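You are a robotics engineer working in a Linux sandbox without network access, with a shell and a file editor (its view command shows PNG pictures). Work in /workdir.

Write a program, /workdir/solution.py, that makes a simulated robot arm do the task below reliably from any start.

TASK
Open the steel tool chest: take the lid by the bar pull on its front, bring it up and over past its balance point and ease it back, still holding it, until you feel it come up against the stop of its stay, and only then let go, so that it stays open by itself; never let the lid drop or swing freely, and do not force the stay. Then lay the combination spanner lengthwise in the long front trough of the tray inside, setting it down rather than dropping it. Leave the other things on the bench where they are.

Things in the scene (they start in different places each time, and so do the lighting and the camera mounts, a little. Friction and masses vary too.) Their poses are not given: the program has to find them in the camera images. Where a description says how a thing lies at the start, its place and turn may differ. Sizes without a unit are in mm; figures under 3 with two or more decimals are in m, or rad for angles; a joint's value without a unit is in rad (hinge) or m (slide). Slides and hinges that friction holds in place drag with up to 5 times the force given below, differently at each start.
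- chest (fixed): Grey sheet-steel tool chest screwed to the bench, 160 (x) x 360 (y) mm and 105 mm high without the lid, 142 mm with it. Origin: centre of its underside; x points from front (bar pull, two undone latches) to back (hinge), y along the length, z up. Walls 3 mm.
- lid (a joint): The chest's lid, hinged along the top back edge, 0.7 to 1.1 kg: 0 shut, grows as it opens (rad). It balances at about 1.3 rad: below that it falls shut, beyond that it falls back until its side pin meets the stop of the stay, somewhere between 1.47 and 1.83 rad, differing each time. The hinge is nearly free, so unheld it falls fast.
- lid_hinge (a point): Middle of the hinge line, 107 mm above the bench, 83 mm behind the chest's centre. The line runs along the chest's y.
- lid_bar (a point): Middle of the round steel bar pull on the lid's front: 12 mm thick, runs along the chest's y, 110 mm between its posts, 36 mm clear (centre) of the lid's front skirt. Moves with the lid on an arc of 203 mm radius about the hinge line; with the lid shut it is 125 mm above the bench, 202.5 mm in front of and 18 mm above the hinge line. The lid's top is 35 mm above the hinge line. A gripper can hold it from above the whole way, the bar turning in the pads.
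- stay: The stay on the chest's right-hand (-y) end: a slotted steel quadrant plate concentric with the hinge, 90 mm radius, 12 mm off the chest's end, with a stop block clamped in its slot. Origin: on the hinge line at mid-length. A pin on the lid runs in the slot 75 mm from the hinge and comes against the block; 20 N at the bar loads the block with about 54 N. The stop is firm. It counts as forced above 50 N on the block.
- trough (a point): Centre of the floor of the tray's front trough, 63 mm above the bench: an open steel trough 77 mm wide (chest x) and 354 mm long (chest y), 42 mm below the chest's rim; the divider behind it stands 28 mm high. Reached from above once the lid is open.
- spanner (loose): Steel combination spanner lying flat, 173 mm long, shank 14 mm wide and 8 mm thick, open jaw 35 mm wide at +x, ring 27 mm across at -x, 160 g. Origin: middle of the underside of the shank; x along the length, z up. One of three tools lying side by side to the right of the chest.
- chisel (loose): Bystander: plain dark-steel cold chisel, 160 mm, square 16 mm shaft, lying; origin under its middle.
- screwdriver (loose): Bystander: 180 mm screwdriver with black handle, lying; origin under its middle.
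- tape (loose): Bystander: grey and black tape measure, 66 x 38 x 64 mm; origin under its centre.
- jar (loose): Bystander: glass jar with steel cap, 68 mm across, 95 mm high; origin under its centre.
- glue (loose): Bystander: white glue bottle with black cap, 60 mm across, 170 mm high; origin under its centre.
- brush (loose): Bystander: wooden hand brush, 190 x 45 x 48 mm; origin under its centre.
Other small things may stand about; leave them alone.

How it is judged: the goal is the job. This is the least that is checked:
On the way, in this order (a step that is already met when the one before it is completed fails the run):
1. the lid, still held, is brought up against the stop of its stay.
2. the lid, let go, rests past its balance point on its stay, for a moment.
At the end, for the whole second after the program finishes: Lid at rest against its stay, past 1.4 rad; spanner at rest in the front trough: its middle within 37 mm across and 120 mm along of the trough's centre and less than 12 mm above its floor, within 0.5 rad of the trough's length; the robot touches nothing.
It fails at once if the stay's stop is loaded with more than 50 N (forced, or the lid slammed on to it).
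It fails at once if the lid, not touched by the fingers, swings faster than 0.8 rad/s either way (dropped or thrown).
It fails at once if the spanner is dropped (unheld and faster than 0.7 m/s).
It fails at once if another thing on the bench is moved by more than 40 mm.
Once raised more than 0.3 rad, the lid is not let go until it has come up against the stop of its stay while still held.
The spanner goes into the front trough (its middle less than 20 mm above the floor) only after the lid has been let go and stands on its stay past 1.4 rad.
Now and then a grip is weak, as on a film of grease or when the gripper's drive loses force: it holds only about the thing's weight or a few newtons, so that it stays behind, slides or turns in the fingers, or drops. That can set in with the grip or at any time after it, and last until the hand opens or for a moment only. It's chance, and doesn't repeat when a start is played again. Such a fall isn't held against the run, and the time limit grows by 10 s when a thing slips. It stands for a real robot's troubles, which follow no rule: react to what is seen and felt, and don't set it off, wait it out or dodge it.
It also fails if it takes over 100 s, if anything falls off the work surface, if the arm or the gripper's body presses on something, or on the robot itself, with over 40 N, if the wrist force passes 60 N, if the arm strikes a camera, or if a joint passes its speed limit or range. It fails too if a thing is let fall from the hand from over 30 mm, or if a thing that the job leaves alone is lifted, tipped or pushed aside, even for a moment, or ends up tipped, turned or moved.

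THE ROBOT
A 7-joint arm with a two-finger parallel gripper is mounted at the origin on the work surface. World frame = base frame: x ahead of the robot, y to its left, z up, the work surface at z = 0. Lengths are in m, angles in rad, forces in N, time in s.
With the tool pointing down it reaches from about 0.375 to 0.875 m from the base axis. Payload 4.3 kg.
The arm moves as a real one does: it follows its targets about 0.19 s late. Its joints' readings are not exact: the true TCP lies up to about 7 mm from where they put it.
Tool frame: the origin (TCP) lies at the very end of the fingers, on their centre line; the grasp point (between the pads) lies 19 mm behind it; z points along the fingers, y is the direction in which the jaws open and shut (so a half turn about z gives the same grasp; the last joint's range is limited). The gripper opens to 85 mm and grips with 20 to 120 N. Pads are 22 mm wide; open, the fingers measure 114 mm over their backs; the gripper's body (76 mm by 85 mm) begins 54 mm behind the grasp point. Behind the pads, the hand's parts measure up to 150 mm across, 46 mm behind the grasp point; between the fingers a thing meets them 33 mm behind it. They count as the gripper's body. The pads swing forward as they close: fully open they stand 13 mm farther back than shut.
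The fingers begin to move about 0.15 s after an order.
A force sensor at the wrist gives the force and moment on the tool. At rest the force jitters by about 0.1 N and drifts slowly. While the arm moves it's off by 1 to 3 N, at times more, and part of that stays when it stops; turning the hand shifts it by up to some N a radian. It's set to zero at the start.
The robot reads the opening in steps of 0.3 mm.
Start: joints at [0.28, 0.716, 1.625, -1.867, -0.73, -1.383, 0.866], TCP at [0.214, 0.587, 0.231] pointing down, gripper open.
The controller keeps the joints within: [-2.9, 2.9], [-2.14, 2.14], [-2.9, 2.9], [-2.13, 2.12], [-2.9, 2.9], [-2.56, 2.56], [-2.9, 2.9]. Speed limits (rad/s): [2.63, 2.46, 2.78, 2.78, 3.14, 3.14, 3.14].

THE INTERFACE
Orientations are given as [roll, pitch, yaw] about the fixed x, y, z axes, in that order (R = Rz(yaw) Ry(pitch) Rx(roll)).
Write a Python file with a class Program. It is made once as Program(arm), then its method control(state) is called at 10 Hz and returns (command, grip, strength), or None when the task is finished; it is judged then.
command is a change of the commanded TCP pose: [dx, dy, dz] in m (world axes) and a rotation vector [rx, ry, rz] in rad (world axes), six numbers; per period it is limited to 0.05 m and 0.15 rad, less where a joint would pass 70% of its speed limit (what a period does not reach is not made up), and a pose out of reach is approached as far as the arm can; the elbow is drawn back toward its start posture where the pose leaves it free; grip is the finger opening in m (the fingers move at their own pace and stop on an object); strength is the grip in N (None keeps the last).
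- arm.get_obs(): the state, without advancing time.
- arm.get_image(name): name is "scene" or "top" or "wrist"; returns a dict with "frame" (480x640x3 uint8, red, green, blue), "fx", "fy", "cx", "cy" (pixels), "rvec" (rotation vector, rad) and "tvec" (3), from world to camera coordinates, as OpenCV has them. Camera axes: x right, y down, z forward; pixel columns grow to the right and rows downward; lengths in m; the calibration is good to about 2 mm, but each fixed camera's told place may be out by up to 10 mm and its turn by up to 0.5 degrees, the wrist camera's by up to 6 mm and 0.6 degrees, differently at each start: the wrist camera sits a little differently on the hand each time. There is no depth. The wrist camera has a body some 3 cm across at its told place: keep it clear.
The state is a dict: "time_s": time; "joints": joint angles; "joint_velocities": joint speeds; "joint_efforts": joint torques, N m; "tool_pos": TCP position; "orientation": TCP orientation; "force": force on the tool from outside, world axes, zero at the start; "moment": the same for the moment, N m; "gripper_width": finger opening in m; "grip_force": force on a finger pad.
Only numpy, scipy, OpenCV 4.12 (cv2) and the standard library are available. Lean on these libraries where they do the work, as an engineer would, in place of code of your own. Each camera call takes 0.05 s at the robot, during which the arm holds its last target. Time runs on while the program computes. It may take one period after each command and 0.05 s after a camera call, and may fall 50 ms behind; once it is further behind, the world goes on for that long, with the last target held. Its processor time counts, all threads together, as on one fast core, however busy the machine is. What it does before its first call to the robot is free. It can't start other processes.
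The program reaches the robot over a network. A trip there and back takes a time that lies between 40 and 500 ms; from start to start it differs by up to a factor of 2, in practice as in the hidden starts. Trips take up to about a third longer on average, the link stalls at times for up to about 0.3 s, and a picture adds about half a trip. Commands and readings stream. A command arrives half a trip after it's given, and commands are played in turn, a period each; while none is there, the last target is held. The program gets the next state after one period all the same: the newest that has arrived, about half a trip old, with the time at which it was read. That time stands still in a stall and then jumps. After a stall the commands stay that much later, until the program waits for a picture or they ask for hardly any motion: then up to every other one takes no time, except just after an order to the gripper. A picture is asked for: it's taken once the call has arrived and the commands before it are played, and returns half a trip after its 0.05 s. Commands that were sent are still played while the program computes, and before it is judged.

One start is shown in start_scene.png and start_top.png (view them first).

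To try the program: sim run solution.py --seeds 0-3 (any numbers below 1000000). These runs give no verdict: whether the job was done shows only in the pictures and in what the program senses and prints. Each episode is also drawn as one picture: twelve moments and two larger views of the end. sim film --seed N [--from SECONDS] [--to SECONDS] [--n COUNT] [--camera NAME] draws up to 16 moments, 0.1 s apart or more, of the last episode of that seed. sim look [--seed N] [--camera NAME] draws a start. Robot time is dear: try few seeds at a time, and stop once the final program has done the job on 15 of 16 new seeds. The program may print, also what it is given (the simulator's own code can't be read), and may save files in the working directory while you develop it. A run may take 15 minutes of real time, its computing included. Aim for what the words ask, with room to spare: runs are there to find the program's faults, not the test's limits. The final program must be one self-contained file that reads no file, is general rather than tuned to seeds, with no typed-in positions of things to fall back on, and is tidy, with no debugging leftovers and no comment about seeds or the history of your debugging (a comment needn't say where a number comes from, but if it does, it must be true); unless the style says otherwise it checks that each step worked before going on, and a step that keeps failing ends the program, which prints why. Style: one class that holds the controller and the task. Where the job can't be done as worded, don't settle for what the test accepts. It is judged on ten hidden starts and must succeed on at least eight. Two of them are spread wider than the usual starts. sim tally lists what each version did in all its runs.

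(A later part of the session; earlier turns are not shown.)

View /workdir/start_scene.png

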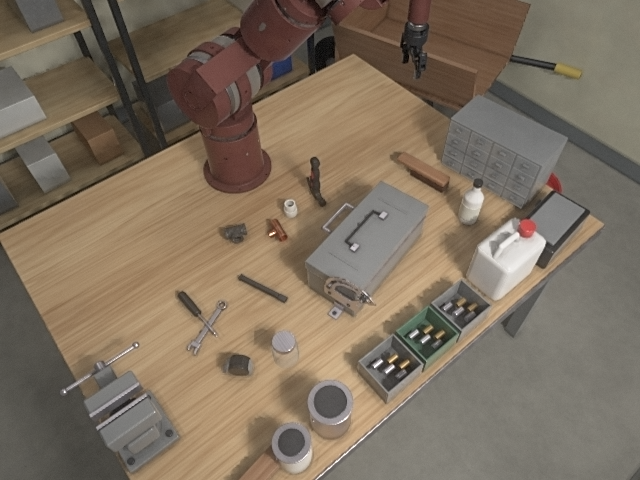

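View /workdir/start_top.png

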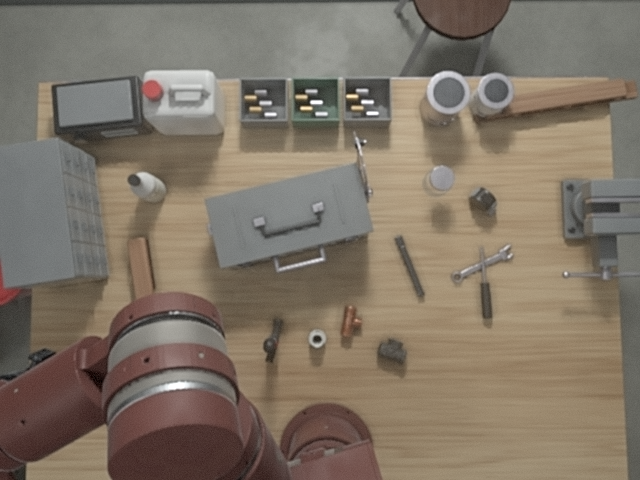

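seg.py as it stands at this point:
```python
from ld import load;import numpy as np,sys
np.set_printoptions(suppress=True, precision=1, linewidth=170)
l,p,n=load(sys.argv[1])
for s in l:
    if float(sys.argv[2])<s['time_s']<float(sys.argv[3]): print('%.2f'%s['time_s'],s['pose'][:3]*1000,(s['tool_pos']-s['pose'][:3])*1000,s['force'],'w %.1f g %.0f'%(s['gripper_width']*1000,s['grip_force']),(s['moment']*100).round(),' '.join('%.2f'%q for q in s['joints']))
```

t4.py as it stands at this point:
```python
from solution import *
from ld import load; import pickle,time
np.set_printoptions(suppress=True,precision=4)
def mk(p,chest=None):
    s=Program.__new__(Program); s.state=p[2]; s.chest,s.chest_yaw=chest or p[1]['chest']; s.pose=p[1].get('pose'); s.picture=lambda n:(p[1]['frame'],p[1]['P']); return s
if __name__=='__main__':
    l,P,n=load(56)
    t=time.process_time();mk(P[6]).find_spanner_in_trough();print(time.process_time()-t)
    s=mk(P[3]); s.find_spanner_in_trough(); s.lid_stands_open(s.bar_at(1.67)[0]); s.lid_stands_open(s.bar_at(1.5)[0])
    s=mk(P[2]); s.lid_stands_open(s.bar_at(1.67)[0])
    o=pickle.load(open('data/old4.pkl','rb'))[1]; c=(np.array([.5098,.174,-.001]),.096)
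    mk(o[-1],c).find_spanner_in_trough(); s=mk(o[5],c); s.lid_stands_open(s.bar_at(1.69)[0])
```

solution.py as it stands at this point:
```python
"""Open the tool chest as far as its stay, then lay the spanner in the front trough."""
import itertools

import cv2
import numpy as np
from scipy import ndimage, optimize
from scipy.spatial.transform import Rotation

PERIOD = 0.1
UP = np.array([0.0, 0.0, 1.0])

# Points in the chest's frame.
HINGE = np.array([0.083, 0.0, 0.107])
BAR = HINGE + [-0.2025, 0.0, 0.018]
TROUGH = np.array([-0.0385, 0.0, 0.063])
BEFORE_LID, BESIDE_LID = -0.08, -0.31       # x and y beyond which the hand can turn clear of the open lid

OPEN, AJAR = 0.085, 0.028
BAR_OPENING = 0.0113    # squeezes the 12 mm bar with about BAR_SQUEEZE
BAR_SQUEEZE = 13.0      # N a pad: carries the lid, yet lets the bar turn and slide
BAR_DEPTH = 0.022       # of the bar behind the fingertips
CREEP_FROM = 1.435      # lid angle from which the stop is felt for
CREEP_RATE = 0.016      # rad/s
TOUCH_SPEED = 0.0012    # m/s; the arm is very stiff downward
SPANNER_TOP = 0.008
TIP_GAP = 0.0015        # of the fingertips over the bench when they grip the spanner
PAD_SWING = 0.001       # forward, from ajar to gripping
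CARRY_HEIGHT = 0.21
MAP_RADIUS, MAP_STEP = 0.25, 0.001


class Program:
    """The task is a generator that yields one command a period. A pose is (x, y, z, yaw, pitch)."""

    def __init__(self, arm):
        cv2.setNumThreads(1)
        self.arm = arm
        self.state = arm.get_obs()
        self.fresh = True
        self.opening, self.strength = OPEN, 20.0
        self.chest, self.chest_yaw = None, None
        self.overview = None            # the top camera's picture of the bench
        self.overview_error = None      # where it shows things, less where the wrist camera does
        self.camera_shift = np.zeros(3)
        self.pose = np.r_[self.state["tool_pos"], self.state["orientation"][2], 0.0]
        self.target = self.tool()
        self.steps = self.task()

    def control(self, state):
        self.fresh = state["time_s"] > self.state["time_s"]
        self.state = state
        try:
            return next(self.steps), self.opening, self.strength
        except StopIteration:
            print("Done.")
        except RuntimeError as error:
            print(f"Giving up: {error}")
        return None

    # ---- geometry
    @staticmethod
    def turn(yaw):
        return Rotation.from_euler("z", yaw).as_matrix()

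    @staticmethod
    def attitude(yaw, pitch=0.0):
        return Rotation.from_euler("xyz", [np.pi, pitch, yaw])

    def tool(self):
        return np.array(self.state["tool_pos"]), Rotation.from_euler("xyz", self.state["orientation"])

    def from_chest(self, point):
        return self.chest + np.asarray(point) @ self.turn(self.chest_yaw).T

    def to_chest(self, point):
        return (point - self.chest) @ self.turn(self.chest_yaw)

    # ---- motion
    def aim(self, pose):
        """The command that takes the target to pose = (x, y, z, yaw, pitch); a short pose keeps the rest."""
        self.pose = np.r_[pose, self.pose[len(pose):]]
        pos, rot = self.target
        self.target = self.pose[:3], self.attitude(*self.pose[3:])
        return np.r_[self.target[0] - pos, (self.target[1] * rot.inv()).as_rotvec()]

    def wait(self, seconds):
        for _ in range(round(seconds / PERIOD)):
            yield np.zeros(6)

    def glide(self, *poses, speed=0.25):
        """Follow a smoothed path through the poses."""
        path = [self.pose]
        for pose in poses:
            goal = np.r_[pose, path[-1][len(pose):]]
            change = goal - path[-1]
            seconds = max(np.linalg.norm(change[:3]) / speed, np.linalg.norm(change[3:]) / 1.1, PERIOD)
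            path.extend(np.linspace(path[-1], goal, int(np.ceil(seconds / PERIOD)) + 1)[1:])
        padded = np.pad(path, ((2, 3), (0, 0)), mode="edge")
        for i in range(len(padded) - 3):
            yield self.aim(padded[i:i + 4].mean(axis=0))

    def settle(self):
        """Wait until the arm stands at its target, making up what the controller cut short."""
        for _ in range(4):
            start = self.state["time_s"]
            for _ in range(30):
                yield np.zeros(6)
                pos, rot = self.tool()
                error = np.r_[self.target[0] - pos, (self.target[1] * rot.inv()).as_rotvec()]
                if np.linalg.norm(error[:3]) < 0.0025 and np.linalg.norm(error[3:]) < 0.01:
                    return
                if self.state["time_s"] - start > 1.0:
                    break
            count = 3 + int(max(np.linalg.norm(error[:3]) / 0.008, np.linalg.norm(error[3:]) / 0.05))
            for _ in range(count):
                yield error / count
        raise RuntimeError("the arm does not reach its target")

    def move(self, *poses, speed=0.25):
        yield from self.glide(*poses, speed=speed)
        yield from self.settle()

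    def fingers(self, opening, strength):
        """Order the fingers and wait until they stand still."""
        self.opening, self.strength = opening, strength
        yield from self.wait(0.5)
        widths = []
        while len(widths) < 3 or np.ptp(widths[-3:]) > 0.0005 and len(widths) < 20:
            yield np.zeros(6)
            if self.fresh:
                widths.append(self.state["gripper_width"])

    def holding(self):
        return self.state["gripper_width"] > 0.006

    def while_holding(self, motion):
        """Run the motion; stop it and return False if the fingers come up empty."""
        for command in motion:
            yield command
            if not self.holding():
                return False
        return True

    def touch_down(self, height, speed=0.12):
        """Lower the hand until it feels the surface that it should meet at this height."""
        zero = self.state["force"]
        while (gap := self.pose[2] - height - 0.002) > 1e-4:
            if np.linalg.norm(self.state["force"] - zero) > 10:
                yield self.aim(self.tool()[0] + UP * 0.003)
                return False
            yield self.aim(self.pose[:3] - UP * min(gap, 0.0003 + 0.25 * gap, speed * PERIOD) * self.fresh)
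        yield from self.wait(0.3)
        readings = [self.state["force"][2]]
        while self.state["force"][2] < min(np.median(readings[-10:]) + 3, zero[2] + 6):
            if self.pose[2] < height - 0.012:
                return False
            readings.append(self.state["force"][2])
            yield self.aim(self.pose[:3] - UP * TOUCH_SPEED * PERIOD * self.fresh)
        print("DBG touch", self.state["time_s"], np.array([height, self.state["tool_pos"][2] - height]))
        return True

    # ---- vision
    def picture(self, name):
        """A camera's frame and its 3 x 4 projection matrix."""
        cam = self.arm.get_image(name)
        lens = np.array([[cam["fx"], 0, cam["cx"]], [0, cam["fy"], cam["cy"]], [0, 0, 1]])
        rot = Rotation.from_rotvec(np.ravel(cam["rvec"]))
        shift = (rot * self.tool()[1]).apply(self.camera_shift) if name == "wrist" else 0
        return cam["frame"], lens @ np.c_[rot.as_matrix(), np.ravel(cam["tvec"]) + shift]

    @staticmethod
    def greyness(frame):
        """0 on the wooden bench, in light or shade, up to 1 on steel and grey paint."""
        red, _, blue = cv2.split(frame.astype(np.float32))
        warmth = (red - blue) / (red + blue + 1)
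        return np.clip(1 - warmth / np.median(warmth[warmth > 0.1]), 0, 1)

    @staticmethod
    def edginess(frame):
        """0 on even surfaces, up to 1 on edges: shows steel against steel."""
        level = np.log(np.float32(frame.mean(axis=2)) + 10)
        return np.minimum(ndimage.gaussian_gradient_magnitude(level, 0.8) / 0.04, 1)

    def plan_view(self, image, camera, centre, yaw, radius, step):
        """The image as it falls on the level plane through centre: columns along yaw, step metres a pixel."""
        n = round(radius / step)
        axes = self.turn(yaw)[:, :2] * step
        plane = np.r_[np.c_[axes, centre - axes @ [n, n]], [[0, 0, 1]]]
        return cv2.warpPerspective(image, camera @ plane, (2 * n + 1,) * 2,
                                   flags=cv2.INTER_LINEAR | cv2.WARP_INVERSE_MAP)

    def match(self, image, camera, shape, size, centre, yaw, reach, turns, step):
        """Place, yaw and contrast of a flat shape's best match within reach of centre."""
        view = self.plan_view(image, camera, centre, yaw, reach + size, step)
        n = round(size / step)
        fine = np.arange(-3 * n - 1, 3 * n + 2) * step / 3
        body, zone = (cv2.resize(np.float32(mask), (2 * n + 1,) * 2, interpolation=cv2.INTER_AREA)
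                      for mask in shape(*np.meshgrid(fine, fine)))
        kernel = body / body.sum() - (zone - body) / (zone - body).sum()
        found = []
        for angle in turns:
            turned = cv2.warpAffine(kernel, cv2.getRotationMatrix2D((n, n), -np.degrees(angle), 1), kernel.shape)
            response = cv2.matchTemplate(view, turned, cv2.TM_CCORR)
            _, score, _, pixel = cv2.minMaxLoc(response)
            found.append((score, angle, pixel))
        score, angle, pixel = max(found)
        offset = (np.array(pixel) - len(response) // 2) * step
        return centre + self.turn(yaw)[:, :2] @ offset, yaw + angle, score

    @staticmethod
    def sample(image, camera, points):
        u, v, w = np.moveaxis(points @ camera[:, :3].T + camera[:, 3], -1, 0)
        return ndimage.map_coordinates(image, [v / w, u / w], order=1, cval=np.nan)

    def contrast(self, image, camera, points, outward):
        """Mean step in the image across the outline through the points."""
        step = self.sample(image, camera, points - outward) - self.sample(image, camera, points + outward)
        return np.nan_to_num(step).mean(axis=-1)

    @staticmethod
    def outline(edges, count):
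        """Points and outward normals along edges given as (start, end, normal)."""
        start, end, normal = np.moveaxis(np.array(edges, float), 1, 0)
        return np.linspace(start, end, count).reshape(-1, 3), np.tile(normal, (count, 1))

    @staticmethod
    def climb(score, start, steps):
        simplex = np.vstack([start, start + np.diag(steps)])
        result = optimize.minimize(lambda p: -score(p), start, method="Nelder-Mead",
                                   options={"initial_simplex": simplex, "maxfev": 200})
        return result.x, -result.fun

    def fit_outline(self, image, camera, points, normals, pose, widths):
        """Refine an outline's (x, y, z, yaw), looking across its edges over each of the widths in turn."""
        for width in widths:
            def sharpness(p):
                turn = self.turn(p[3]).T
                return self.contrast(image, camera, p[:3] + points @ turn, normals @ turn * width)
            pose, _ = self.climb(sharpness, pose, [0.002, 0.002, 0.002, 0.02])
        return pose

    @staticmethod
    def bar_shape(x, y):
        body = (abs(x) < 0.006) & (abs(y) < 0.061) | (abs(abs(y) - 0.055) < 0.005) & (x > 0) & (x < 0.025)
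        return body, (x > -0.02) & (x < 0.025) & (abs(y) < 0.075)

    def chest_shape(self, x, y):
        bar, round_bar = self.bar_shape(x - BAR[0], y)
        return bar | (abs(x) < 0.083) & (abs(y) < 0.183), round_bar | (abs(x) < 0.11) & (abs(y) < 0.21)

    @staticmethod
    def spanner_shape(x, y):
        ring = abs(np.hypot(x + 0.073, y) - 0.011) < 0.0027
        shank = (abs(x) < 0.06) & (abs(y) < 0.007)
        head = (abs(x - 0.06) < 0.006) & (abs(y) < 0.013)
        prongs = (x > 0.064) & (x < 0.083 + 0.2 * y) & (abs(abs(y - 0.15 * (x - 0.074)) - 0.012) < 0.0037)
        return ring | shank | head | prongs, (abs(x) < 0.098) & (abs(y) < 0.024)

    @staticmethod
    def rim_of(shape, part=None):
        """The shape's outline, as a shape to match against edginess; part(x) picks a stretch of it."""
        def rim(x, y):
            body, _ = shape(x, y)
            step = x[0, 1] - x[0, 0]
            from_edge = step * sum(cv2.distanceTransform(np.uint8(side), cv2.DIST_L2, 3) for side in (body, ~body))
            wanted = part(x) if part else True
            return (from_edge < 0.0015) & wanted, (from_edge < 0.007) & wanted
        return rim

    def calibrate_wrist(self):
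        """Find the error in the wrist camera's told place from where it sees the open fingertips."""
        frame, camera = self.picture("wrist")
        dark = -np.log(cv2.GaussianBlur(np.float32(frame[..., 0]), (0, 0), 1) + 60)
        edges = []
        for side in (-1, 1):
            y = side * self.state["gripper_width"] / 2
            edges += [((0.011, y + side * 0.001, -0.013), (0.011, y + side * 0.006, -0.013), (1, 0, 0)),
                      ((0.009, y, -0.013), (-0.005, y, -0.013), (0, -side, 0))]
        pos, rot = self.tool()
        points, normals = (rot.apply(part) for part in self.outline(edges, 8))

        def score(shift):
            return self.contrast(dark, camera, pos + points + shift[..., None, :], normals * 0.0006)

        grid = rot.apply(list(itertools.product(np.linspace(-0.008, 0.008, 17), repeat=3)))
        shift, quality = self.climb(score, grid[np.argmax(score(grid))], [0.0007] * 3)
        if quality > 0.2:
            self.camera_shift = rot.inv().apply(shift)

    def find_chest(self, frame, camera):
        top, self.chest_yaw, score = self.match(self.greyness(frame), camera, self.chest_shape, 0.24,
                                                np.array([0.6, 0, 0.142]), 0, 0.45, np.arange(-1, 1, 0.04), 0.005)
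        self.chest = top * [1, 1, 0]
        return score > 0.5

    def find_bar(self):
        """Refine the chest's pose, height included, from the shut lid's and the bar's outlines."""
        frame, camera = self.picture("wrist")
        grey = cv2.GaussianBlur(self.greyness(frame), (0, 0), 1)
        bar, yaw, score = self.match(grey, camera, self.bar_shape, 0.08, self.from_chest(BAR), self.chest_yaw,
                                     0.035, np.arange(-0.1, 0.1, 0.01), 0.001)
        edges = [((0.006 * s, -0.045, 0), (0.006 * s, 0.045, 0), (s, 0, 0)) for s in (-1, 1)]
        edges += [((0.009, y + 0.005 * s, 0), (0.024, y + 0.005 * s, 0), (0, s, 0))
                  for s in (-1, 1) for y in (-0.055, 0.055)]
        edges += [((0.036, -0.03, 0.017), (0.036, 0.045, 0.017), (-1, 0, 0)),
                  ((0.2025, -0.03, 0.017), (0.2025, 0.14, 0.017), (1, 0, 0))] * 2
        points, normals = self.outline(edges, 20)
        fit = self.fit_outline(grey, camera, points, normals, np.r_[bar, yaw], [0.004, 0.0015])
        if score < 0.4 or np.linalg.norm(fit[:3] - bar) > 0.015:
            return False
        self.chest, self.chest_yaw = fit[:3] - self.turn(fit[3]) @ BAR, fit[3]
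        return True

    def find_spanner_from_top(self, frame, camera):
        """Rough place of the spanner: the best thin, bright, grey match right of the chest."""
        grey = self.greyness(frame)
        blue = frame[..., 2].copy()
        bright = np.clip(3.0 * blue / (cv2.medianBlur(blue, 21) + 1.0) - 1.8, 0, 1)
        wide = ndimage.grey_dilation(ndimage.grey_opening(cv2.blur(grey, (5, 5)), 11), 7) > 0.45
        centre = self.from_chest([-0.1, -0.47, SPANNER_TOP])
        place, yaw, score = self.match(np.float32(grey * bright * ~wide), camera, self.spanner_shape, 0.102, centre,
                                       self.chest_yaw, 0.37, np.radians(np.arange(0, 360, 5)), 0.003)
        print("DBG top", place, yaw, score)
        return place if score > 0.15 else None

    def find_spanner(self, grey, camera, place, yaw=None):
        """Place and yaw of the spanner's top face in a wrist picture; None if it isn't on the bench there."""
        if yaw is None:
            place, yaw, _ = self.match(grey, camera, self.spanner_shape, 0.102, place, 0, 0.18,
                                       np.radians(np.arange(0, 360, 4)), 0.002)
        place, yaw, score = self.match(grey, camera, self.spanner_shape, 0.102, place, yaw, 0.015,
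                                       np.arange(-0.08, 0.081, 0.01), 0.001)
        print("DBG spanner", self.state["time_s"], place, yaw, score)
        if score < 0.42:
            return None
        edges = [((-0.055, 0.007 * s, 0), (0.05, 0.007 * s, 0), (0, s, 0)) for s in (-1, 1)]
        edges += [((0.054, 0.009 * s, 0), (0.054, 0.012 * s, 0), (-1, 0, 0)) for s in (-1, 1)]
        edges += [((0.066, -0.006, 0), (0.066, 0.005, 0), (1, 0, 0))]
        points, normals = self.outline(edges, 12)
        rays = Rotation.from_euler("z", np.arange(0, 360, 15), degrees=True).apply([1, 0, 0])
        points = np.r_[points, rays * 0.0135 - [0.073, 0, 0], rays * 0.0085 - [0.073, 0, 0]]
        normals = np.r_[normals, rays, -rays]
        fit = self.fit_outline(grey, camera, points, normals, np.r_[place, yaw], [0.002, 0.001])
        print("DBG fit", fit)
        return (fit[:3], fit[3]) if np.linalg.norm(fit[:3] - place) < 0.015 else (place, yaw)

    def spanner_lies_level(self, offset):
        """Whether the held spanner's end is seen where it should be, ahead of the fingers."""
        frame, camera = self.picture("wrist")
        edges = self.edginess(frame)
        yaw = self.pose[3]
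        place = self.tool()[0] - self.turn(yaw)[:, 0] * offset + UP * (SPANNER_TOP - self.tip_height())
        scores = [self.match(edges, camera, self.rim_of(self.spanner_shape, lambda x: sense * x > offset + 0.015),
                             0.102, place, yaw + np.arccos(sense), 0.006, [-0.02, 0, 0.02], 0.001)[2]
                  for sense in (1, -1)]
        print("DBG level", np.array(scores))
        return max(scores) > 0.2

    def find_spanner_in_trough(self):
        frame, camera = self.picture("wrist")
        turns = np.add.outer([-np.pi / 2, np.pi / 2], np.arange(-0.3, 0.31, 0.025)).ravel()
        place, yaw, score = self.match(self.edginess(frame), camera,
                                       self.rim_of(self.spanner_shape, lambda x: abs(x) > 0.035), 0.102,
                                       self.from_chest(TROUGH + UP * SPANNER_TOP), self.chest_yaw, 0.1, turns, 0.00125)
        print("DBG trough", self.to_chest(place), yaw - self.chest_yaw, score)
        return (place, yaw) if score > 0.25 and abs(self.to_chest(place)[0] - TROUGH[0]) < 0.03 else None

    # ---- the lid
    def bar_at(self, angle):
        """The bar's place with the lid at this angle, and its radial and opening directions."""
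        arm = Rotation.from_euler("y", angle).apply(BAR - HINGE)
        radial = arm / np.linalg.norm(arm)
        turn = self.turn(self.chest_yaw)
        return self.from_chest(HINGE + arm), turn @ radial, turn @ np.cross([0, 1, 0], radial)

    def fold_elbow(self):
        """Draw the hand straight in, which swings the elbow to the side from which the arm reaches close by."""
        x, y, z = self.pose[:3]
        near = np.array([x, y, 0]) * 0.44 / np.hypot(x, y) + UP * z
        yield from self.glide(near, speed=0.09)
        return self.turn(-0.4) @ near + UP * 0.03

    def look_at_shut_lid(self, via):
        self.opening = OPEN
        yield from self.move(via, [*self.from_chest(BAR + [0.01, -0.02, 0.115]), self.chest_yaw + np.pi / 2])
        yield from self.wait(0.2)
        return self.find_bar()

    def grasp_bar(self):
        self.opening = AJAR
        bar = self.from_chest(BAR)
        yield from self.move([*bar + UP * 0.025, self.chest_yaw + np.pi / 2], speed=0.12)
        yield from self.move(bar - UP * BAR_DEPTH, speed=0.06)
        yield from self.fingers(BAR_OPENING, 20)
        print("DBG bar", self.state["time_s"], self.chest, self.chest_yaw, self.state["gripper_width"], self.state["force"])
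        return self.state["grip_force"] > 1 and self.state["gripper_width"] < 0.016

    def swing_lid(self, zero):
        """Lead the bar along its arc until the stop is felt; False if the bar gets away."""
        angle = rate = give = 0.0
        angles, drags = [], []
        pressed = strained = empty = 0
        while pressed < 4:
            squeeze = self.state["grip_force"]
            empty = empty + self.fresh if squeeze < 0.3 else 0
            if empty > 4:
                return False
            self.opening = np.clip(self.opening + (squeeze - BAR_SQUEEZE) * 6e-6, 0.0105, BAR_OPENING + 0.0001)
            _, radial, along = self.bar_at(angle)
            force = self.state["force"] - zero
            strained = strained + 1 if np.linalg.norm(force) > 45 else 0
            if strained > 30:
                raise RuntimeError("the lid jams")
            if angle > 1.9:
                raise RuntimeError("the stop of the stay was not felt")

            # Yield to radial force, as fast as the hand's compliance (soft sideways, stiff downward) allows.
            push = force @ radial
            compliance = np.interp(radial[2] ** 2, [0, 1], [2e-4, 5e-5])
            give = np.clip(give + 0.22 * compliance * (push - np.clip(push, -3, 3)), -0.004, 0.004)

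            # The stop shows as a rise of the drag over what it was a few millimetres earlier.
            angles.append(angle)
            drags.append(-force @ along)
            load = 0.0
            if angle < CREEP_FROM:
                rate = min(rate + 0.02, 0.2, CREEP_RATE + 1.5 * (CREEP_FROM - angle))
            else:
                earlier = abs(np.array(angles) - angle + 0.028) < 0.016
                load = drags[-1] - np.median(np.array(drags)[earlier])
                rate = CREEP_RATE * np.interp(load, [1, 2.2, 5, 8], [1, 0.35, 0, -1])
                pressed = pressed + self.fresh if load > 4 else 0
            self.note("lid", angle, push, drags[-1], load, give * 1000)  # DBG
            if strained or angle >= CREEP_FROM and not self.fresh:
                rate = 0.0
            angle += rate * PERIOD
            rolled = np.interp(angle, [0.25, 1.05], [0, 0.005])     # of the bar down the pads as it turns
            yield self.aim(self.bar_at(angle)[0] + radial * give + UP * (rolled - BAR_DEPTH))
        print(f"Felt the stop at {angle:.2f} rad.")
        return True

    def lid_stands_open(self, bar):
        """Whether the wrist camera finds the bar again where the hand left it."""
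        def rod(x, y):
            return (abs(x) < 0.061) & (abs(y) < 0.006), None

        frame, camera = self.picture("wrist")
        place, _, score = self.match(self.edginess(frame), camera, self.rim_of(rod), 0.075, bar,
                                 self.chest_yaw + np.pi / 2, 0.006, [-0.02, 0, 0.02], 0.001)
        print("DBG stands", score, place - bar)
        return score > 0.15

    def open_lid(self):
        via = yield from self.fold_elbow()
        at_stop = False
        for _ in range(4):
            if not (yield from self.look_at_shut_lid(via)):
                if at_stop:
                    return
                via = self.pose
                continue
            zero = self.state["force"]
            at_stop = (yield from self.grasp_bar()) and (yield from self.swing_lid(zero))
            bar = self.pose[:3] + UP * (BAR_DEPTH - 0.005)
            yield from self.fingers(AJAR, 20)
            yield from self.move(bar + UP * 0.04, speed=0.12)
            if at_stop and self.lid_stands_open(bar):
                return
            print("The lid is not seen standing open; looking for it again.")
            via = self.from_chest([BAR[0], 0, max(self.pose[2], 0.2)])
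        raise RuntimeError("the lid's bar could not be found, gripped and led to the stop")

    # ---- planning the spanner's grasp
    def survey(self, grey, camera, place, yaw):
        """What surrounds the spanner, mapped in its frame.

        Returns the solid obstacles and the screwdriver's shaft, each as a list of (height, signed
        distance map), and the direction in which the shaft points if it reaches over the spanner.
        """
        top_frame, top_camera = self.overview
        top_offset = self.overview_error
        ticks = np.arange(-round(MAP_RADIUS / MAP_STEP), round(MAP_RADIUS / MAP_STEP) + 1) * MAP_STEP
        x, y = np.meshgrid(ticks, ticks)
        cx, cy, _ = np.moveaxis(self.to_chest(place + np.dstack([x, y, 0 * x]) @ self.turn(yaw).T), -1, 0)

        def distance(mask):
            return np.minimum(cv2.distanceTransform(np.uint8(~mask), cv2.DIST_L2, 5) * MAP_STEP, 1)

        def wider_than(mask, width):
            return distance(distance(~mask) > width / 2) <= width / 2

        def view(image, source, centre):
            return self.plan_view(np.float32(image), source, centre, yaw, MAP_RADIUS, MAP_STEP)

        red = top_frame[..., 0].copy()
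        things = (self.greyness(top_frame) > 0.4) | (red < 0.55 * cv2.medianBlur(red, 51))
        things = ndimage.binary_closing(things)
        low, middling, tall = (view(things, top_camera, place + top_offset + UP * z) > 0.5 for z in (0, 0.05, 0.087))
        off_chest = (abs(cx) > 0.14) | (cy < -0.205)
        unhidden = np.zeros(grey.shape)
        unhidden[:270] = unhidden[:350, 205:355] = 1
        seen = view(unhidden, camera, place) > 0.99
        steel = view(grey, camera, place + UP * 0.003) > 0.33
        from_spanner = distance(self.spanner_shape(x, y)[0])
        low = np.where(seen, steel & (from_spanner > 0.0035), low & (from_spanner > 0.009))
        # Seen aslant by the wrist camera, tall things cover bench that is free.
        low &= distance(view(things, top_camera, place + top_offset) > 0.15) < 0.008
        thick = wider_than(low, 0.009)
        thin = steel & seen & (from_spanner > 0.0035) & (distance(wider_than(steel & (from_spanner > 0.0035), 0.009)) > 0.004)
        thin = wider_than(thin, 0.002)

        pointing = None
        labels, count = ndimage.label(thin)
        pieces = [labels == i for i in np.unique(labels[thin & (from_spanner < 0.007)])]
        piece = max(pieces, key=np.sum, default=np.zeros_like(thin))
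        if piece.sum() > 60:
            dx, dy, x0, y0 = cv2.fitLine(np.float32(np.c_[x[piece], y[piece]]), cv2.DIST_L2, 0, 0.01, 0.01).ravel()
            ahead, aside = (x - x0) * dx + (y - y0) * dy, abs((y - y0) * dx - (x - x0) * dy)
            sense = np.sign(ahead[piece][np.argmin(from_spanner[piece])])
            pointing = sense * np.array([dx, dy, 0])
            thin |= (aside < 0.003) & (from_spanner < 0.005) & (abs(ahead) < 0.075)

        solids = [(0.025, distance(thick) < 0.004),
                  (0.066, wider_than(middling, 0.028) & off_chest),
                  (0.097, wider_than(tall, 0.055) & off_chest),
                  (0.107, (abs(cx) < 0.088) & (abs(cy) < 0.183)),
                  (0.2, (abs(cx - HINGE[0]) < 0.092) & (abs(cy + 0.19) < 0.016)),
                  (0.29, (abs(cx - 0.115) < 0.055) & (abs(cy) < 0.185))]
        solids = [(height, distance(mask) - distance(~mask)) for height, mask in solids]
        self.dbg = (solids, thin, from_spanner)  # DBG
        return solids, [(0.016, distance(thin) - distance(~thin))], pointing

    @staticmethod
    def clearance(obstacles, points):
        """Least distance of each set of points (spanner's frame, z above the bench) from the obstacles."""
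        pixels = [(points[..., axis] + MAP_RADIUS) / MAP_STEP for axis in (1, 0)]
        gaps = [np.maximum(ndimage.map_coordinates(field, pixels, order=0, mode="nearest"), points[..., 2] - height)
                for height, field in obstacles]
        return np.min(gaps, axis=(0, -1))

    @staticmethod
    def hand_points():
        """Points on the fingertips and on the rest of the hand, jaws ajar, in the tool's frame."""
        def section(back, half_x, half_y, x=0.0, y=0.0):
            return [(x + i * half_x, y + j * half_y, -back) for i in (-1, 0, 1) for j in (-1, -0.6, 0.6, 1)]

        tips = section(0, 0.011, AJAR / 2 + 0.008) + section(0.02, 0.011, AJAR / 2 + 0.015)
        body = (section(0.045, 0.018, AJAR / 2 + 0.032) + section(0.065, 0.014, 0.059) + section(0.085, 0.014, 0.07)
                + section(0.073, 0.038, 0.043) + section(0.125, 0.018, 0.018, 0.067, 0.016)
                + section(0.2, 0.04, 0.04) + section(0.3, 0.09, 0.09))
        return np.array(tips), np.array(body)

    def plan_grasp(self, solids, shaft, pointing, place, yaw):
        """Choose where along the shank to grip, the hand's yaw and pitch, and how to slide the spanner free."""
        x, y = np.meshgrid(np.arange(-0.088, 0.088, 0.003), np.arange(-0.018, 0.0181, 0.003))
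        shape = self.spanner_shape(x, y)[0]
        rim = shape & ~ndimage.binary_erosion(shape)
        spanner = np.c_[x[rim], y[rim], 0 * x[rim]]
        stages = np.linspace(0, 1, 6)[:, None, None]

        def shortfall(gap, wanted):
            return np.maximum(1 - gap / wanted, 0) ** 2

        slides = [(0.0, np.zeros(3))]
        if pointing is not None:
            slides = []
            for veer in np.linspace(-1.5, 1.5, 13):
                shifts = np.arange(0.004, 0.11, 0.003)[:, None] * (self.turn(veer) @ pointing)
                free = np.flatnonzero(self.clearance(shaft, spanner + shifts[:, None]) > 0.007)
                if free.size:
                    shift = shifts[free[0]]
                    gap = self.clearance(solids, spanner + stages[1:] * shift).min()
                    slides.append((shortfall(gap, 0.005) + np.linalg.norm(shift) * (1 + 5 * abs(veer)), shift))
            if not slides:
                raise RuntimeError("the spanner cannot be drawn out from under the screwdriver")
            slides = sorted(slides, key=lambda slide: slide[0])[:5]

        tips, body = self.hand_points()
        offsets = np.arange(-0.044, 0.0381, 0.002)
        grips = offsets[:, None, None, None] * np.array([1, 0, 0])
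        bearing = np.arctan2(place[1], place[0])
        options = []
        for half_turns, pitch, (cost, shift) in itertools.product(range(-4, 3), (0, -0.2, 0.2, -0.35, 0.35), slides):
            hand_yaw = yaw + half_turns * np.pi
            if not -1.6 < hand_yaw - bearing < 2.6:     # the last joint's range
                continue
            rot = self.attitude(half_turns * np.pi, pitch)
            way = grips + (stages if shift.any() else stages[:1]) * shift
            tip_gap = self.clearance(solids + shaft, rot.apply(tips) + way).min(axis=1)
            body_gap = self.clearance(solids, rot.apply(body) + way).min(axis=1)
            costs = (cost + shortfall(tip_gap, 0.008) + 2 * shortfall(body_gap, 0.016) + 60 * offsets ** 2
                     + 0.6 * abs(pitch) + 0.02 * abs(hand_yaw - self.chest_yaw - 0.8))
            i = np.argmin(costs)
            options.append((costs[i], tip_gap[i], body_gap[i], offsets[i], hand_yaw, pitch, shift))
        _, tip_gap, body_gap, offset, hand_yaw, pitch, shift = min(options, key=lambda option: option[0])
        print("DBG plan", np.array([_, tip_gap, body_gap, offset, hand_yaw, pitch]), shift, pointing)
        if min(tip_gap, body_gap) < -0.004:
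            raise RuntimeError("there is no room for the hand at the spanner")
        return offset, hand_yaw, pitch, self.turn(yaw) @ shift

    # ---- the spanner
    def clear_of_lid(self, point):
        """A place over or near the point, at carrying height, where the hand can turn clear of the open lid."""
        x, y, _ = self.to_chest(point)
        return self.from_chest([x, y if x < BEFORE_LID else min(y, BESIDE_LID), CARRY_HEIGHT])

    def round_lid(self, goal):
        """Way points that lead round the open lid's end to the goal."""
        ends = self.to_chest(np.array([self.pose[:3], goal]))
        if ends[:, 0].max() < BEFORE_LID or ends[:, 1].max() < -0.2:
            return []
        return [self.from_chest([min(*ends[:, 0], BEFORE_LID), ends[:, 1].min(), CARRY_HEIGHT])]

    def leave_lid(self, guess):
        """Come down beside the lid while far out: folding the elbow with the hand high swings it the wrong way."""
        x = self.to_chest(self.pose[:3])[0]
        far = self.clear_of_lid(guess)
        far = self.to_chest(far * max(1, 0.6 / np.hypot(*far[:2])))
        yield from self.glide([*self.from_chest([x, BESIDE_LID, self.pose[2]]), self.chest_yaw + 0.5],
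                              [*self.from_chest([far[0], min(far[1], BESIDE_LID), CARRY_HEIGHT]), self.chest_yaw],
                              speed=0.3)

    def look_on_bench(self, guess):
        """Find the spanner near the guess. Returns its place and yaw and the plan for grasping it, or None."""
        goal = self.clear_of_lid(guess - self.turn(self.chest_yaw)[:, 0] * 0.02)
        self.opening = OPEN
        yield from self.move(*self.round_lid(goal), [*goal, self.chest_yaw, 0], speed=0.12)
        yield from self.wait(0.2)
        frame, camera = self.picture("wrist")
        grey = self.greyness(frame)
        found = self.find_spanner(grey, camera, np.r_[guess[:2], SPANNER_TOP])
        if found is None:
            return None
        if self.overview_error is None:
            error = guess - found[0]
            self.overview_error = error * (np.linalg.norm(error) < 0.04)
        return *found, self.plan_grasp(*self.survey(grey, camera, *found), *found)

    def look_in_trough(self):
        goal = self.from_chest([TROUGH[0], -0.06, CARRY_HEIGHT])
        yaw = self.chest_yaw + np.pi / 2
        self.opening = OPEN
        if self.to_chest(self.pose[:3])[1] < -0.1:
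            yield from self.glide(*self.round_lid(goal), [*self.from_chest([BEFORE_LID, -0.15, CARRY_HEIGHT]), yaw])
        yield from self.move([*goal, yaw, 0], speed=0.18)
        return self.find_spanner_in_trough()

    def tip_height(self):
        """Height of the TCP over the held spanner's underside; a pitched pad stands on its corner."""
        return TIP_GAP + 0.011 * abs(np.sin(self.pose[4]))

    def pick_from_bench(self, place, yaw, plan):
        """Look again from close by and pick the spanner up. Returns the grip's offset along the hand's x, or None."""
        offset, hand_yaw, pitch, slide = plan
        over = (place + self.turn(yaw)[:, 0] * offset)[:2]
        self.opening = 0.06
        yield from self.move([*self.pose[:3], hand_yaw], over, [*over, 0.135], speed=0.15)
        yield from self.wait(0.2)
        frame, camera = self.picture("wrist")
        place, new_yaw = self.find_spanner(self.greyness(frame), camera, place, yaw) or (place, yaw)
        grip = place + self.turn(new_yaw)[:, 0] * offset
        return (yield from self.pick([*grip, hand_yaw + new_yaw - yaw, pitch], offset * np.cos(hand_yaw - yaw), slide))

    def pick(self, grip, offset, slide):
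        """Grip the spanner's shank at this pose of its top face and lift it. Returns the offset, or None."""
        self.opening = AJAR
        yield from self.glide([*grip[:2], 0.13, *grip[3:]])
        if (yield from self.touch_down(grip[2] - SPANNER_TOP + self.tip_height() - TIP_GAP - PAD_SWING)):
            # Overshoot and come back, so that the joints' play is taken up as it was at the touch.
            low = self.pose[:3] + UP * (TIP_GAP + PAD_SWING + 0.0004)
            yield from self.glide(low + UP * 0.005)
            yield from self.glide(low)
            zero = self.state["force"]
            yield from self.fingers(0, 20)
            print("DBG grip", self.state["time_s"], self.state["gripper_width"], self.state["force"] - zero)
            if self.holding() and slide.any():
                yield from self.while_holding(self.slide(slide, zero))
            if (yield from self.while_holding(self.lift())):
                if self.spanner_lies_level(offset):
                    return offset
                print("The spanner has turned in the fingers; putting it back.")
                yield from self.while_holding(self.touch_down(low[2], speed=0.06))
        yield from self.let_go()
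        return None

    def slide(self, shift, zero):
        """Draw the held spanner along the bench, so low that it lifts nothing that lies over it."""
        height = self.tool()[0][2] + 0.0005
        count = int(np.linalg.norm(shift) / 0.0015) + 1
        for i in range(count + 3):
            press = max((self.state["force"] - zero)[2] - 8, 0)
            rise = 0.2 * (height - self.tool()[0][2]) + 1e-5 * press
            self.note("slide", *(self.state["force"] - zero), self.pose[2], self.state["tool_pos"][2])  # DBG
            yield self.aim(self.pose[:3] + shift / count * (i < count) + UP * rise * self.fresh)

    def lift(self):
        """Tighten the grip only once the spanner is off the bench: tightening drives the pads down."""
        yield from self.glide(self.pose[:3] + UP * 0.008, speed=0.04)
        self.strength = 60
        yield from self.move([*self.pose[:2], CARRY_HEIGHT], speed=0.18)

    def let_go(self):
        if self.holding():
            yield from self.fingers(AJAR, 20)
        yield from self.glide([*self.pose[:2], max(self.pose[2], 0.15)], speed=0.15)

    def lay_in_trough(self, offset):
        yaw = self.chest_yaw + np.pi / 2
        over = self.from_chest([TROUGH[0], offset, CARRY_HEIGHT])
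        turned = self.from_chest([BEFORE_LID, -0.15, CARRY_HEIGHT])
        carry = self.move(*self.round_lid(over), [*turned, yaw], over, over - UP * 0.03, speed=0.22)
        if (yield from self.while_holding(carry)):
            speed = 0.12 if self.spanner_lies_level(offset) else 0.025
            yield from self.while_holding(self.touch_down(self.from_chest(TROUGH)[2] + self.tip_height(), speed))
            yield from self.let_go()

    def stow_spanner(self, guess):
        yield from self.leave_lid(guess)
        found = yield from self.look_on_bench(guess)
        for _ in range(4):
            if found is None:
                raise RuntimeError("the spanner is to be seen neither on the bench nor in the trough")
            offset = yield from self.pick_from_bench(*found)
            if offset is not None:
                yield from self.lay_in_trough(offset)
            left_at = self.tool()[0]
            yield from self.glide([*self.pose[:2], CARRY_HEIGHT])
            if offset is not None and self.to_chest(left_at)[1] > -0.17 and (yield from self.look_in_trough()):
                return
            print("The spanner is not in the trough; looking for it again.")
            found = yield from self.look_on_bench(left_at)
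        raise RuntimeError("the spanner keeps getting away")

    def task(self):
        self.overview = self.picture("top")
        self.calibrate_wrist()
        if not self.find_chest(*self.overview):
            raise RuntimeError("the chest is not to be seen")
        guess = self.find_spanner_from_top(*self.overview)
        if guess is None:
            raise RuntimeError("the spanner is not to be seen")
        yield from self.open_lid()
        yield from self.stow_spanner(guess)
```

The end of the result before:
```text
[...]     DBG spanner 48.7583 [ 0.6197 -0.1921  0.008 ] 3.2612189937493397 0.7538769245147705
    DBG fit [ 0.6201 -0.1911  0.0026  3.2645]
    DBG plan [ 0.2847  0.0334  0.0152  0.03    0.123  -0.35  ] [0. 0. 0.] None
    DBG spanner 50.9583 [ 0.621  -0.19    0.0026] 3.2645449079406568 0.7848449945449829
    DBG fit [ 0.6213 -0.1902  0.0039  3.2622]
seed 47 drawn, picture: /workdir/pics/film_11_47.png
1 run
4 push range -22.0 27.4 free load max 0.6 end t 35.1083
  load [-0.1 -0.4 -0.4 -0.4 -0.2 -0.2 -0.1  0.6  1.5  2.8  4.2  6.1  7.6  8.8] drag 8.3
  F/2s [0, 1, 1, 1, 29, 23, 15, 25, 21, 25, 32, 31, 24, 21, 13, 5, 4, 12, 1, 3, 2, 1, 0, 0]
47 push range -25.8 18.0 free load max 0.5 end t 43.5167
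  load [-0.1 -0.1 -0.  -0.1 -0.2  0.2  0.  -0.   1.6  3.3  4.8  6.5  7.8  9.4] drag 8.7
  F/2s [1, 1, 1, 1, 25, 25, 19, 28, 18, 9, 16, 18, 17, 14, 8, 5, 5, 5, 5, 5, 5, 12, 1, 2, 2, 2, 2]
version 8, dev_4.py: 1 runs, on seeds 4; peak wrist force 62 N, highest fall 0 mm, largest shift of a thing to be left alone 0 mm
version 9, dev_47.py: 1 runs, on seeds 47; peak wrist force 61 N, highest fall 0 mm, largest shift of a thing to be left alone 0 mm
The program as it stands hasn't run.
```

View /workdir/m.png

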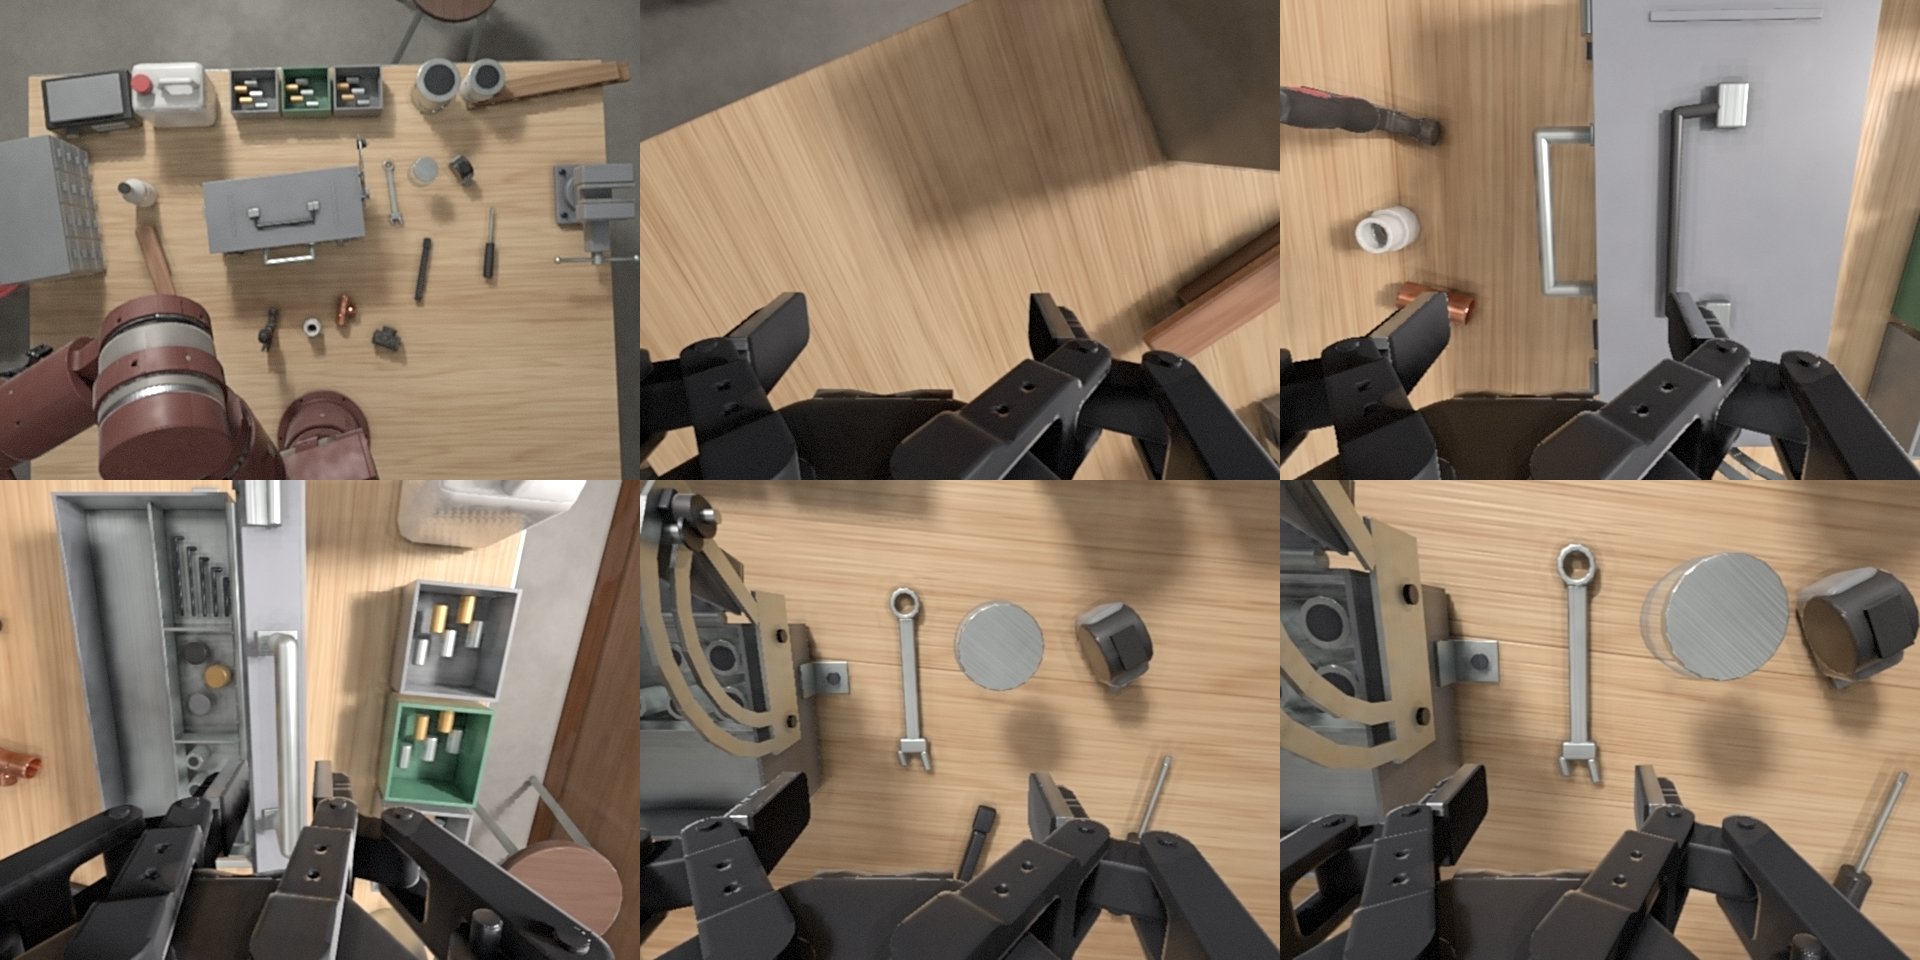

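```bash
cd /workdir; python3 seg.py 4 46.1 47; python3 seg.py 47 53.1 54
cat > t5.py <<'E'
from t4 import *
import sys
for sd,pl,yaw in ((4,(.5649,-.237),4.517),(47,(.621,-.19),3.263),(56,(.522,-.243),4.169)):
    l,P,n=load(sd)
    for p in P[4:6 if sd!=56 else 5]:
        s=mk(p);g=s.greyness(p[1]['frame']);cam=p[1]['P']
        rgb=np.float32(p[1]['frame'])
        pl_,y,_=s.match(g,cam,s.spanner_shape,.102,np.r_[pl,.008],yaw,.015,np.arange(-.03,.03,.005),.0005)
        v=s.plan_view(g,cam,pl_,y,.1,.0001)
        def cross(pr):
            i=np.flatnonzero(np.diff(pr>.55)); return (i-1000)/10
        c=cross(v[985:1015].mean(0)); print(sd,'axis',c,'shank',cross(v[:,550:650].mean(1)),'ring y',cross(v[:,260:280].mean(1)),'block',cross(v[1095:1105].mean(0)))
E
python3 t5.py
```

```text
46.17 [ 561.1 -254.7    1.8] [0.3 0.  7.1] [ 0.1 -0.5 -0.3] w 28.0 g 0 [-2. -1.  1.] -1.25 1.03 1.34 -2.05 -1.16 -1.15 -0.73
46.27 [ 561.1 -254.7    0.6] [ 0.2 -0.1  5.5] [ 0.1 -0.5 -0. ] w 28.0 g 0 [-2. -2.  1.] -1.24 1.04 1.33 -2.05 -1.16 -1.15 -0.73
46.38 [ 561.1 -254.7   -0.3] [ 0.1 -0.   4.3] [ 0.2 -0.4 -0.1] w 28.0 g 0 [-1. -2. -0.] -1.24 1.04 1.33 -2.05 -1.17 -1.14 -0.72
46.47 [ 561.1 -254.7   -1. ] [0.1 0.1 3.4] [ 0.2 -0.2 -0. ] w 28.0 g 0 [-2. -1. -0.] -1.24 1.04 1.33 -2.05 -1.17 -1.14 -0.72
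53.19 [ 591.5 -193.8    7.7] [-7.4  7.8  5.3] [-1.   1.6 -0.9] w 28.0 g 0 [ 3. 27.  0.] -0.64 0.70 0.41 -2.11 -0.72 -0.17 0.22
53.30 [ 591.5 -193.8    5.7] [-4.8  6.9  2.9] [-0.9  1.1 -0.8] w 28.0 g 0 [ 1. 26.  1.] -0.62 0.71 0.39 -2.10 -0.73 -0.16 0.23
53.38 [ 591.5 -193.8    4.1] [-3.8  6.5  2. ] [-1.2  1.3 -0.5] w 28.0 g 0 [ 2. 24. -0.] -0.62 0.71 0.38 -2.10 -0.73 -0.15 0.23
53.49 [ 591.5 -193.8    2.9] [-3.5  6.4 -0.2] [-1.2  1.2 -0.7] w 28.0 g 0 [ 3. 25.  1.] -0.61 0.72 0.36 -2.09 -0.74 -0.14 0.23
4 axis [-86.1 -82.1 -64.8  66.7] shank [-6.9  6.9] ring y [-13.6  -8.9   8.   12.9] block [-81.1 -65.4 -32.4 -26.3  52.6  83.4]
4 axis [-85.9 -81.8 -64.4  66.9] shank [-6.6  6.7] ring y [-13.4  -8.7   8.6  13.2] block [-81.6 -65.  -31.4 -24.7  52.6  83.3]
47 axis [-85.9 -81.3 -64.2  66.7] shank [-5.7  6.7 45.6] ring y [-12.7  -8.7   8.7  12.7] block [-80.7 -64.1  52.   81.3]
47 axis [-86.4 -81.7 -64.5  66.4] shank [-5.9  6.4 61.6] ring y [-12.8  -9.    8.7  12.8  72.2] block [-81.1 -64.6  51.8  82.2]
56 axis [-85.8 -82.5 -64.2  66.5] shank [-5.9  6.6] ring y [-13.2  -9.    8.6  12.5] block [-80.8 -66.3   4.8  10.4  52.9  83. ]
```

```bash
cd /workdir; python3 seg.py 47 51 53.2 | cut -c1-60,95-; python3 - <<'E'
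s=open('solution.py').read()
def rep(a,b):
    global s
    assert s.count(a)==1,(s.count(a),a); s=s.replace(a,b)
def between(a,b,new):
    global s
    i=s.index(a); j=s.index(b,i) if b else len(s); s=s[:i]+new+s[j:]
rep("((-0.055, 0.007 * s, 0), (0.05, 0.007 * s, 0)","((-0.055, 0.0065 * s, 0), (0.05, 0.0065 * s, 0)")
rep("((0.054, 0.009 * s, 0), (0.054, 0.012 * s, 0)","((0.0523, 0.009 * s, 0), (0.0523, 0.012 * s, 0)")
rep("((0.066, -0.006, 0), (0.066, 0.005, 0)","((0.0663, -0.006, 0), (0.0663, 0.005, 0)")
rep("rays * 0.0135","rays * 0.013")
between("    def touch_down(","        readings = [self",'''    def lower(self, height, speed, zero):
        """Lower the hand to the height, easing in; stop and return False if it meets something."""
        while (gap := self.pose[2] - height) > 1e-4:
            if np.linalg.norm(self.state["force"] - zero) > 10:
                yield self.aim(self.tool()[0] + UP * 0.003)
                return False
            # With the elbow fully bent the whole arm has to swing, and it follows less well.
            pace = min(speed, 0.05) if self.state["joints"][3] < -2.08 else speed
            yield self.aim(self.pose[:3] - UP * min(gap, 0.001 + 0.35 * gap, pace * PERIOD) * self.fresh)
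        yield from self.settle()
        return True

    def touch_down(self, height, speed=0.12):
        """Lower the hand until it feels the surface that it should meet at about this height."""
        zero = self.state["force"]
        for margin in (0.03, 0.0035):
            if not (yield from self.lower(height + margin, speed, zero)):
                return False
''')
between("        turns = np.add.outer","        print(\"DBG trough",'''        corners = self.from_chest(TROUGH + np.array([[-1, -1, 0], [-1, 1, 0], [1, 1, 0], [1, -1, 0]]) * [0.033, 0.17, 0])
        pixels = corners @ camera[:, :3].T + camera[:, 3]
        floor = cv2.fillConvexPoly(np.zeros(frame.shape[:2], np.float32), np.int32(pixels[:, :2] / pixels[:, 2:]), 1)
        turns = np.add.outer([-np.pi / 2, np.pi / 2], np.arange(-0.3, 0.31, 0.02)).ravel()
        place, yaw, score = self.match(self.edginess(frame) * floor, camera,
                                       self.rim_of(self.spanner_shape, lambda x: abs(x) > 0.035), 0.102,
                                       self.from_chest(TROUGH + UP * SPANNER_TOP), self.chest_yaw, 0.1, turns, 0.00125)
''')
rep("score > 0.25 and abs","score > 0.13 and abs")
rep("0.8) / 0.04, 1)","0.8) / 0.03, 1)")
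rep("        yield from self.glide([*grip[:2], 0.13, *grip[3:]])","        yield from self.move([*grip[:2], 0.13, *grip[3:]])")
rep("np.linalg.norm(change[3:]) / 1.1, PERIOD)","abs(change[3]) / 1.1, abs(change[4]) / 0.3, PERIOD)")
rep('''            rot = self.attitude(half_turns * np.pi, pitch)
''','''            wrist = place + self.attitude(hand_yaw, pitch).apply([0, 0, -0.37])
            if pitch and not 0.43 < np.hypot(*wrist[:2]) < 0.82:
                continue
            rot = self.attitude(half_turns * np.pi, pitch)
''')
rep("return max(scores) > 0.2","return max(scores) > 0.1")
open('solution.py','w').write(s)
E
python3 t4.py; cat > t5.py <<'E'
from t4 import *
for sd,pl,yaw in ((4,(.5649,-.237),4.517),(47,(.621,-.19),3.263),(56,(.522,-.243),4.169)):
    l,P,n=load(sd)
    for p in P[4:6 if sd!=56 else 5]:
        s=mk(p);s.find_spanner(s.greyness(p[1]['frame']),p[1]['P'],np.r_[pl,.008],yaw)
E
python3 t5.py | grep fit
```

```text
51.29 [ 590.4 -194.7  134.7] [-0.1  0.3  0.3] [-1.1  1.3 -0.0.75 1.36 -1.96 -0.81 -1.15 0.43
51.40 [ 590.5 -194.6  134.1] [-0.4  0.3  0.7] [-1.2  1.1  0.5 1.36 -1.96 -0.81 -1.15 0.43
51.50 [ 590.8 -194.4  133.1] [0.5 1.8 0.4] [-1.1  1.  -0.4] .37 -1.97 -0.82 -1.14 0.44
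51.58 [ 591.1 -194.2  131.9] [1.6 3.  0.8] [-1.1  1.2 -0.4] .37 -1.99 -0.82 -1.11 0.45
51.69 [ 591.3 -194.   130.9] [2.3 3.9 0.6] [-1.4 -0.1  0.3] 2 1.38 -2.04 -0.84 -1.03 0.46
51.80 [ 591.4 -193.9  130.3] [ 2.6 10.4 -2.9] [-0.2  1.8 -0.0.67 1.33 -2.09 -0.83 -0.90 0.43
51.88 [ 591.5 -193.8  130. ] [-2.5 11.2 -8.7] [-1.3  1.6 -1.0.61 1.21 -2.11 -0.78 -0.77 0.37
52.00 [ 591.5 -193.8  118. ] [-8.9  4.6  0.7] [-2.1  1.  -0.0.54 1.01 -2.12 -0.68 -0.62 0.27
52.09 [ 591.5 -193.8  106. ] [-9.   1.4 15.3] [-1.5  0.9 -0.0.50 0.88 -2.12 -0.62 -0.53 0.20
52.20 [ 591.5 -193.8   94. ] [-5.4  3.2 26.2] [-1.5  1.2 -0.0.49 0.80 -2.12 -0.58 -0.46 0.15
52.30 [ 591.5 -193.8   82. ] [-2.4  5.7 31.3] [-1.1  0.6 -0.0.50 0.75 -2.12 -0.58 -0.42 0.14
52.40 [ 591.5 -193.8   70. ] [-2.3  6.7 31.9] [-1.3  1.1 -0.0.52 0.70 -2.12 -0.58 -0.39 0.14
52.49 [ 591.5 -193.8   58. ] [-2.9  6.  32.4] [-1.3  1.6 -0.0.54 0.66 -2.12 -0.60 -0.36 0.14
52.60 [ 591.5 -193.8   46. ] [-3.6  5.7 30.9] [-1.6  1.  -1.0.57 0.62 -2.12 -0.63 -0.33 0.16
52.69 [ 591.5 -193.8   34.4] [-4.4  6.3 31.2] [-1.2  1.4 -0.0.59 0.58 -2.12 -0.65 -0.30 0.17
52.80 [ 591.5 -193.8   25.6] [-6.1  7.2 26.2] [-1.3  0.8 -1.0.62 0.54 -2.12 -0.67 -0.27 0.19
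52.89 [ 591.5 -193.8   19.1] [-8.2  8.1 21. ] [-1.3  1.2 -1.0.64 0.50 -2.12 -0.69 -0.24 0.20
53.00 [ 591.5 -193.8   14.2] [-9.3  8.4 13.5] [-1.1  0.9 -0.0.66 0.46 -2.12 -0.71 -0.21 0.21
53.09 [ 591.5 -193.8   10.5] [-9.1  8.3  8.9] [-1.7  1.5 -0.0.68 0.43 -2.12 -0.72 -0.19 0.22
53.19 [ 591.5 -193.8    7.7] [-7.4  7.8  5.3] [-1.   1.6 -0.0.70 0.41 -2.11 -0.72 -0.17 0.22
DBG trough [-0.0547 -0.0825  0.071 ] -1.5507963267948965 0.21466057002544403
0.1765765760000001
DBG trough [-0.006  -0.0688  0.071 ] 1.4307963267948964 0.2005176693201065
DBG stands 0.2707281708717346 [-0.0013  0.0006  0.    ]
DBG stands 0.10358313471078873 [-0.006   0.0023  0.    ]
DBG stands 0.0 [ 0.0074 -0.0041  0.    ]
DBG trough [-0.0073 -0.0763  0.071 ] 1.4507963267948967 0.16186285018920898
DBG stands 0.3142009377479553 [0. 0. 0.]
DBG fit [ 0.5651 -0.2381  0.0102  4.518 ]
DBG fit [ 0.5647 -0.2374  0.0088  4.5157]
DBG fit [ 0.62   -0.192   0.0077  3.2649]
DBG fit [ 0.6208 -0.1907  0.0087  3.2636]
DBG fit [ 0.5214 -0.2436  0.0106  4.1681]
```

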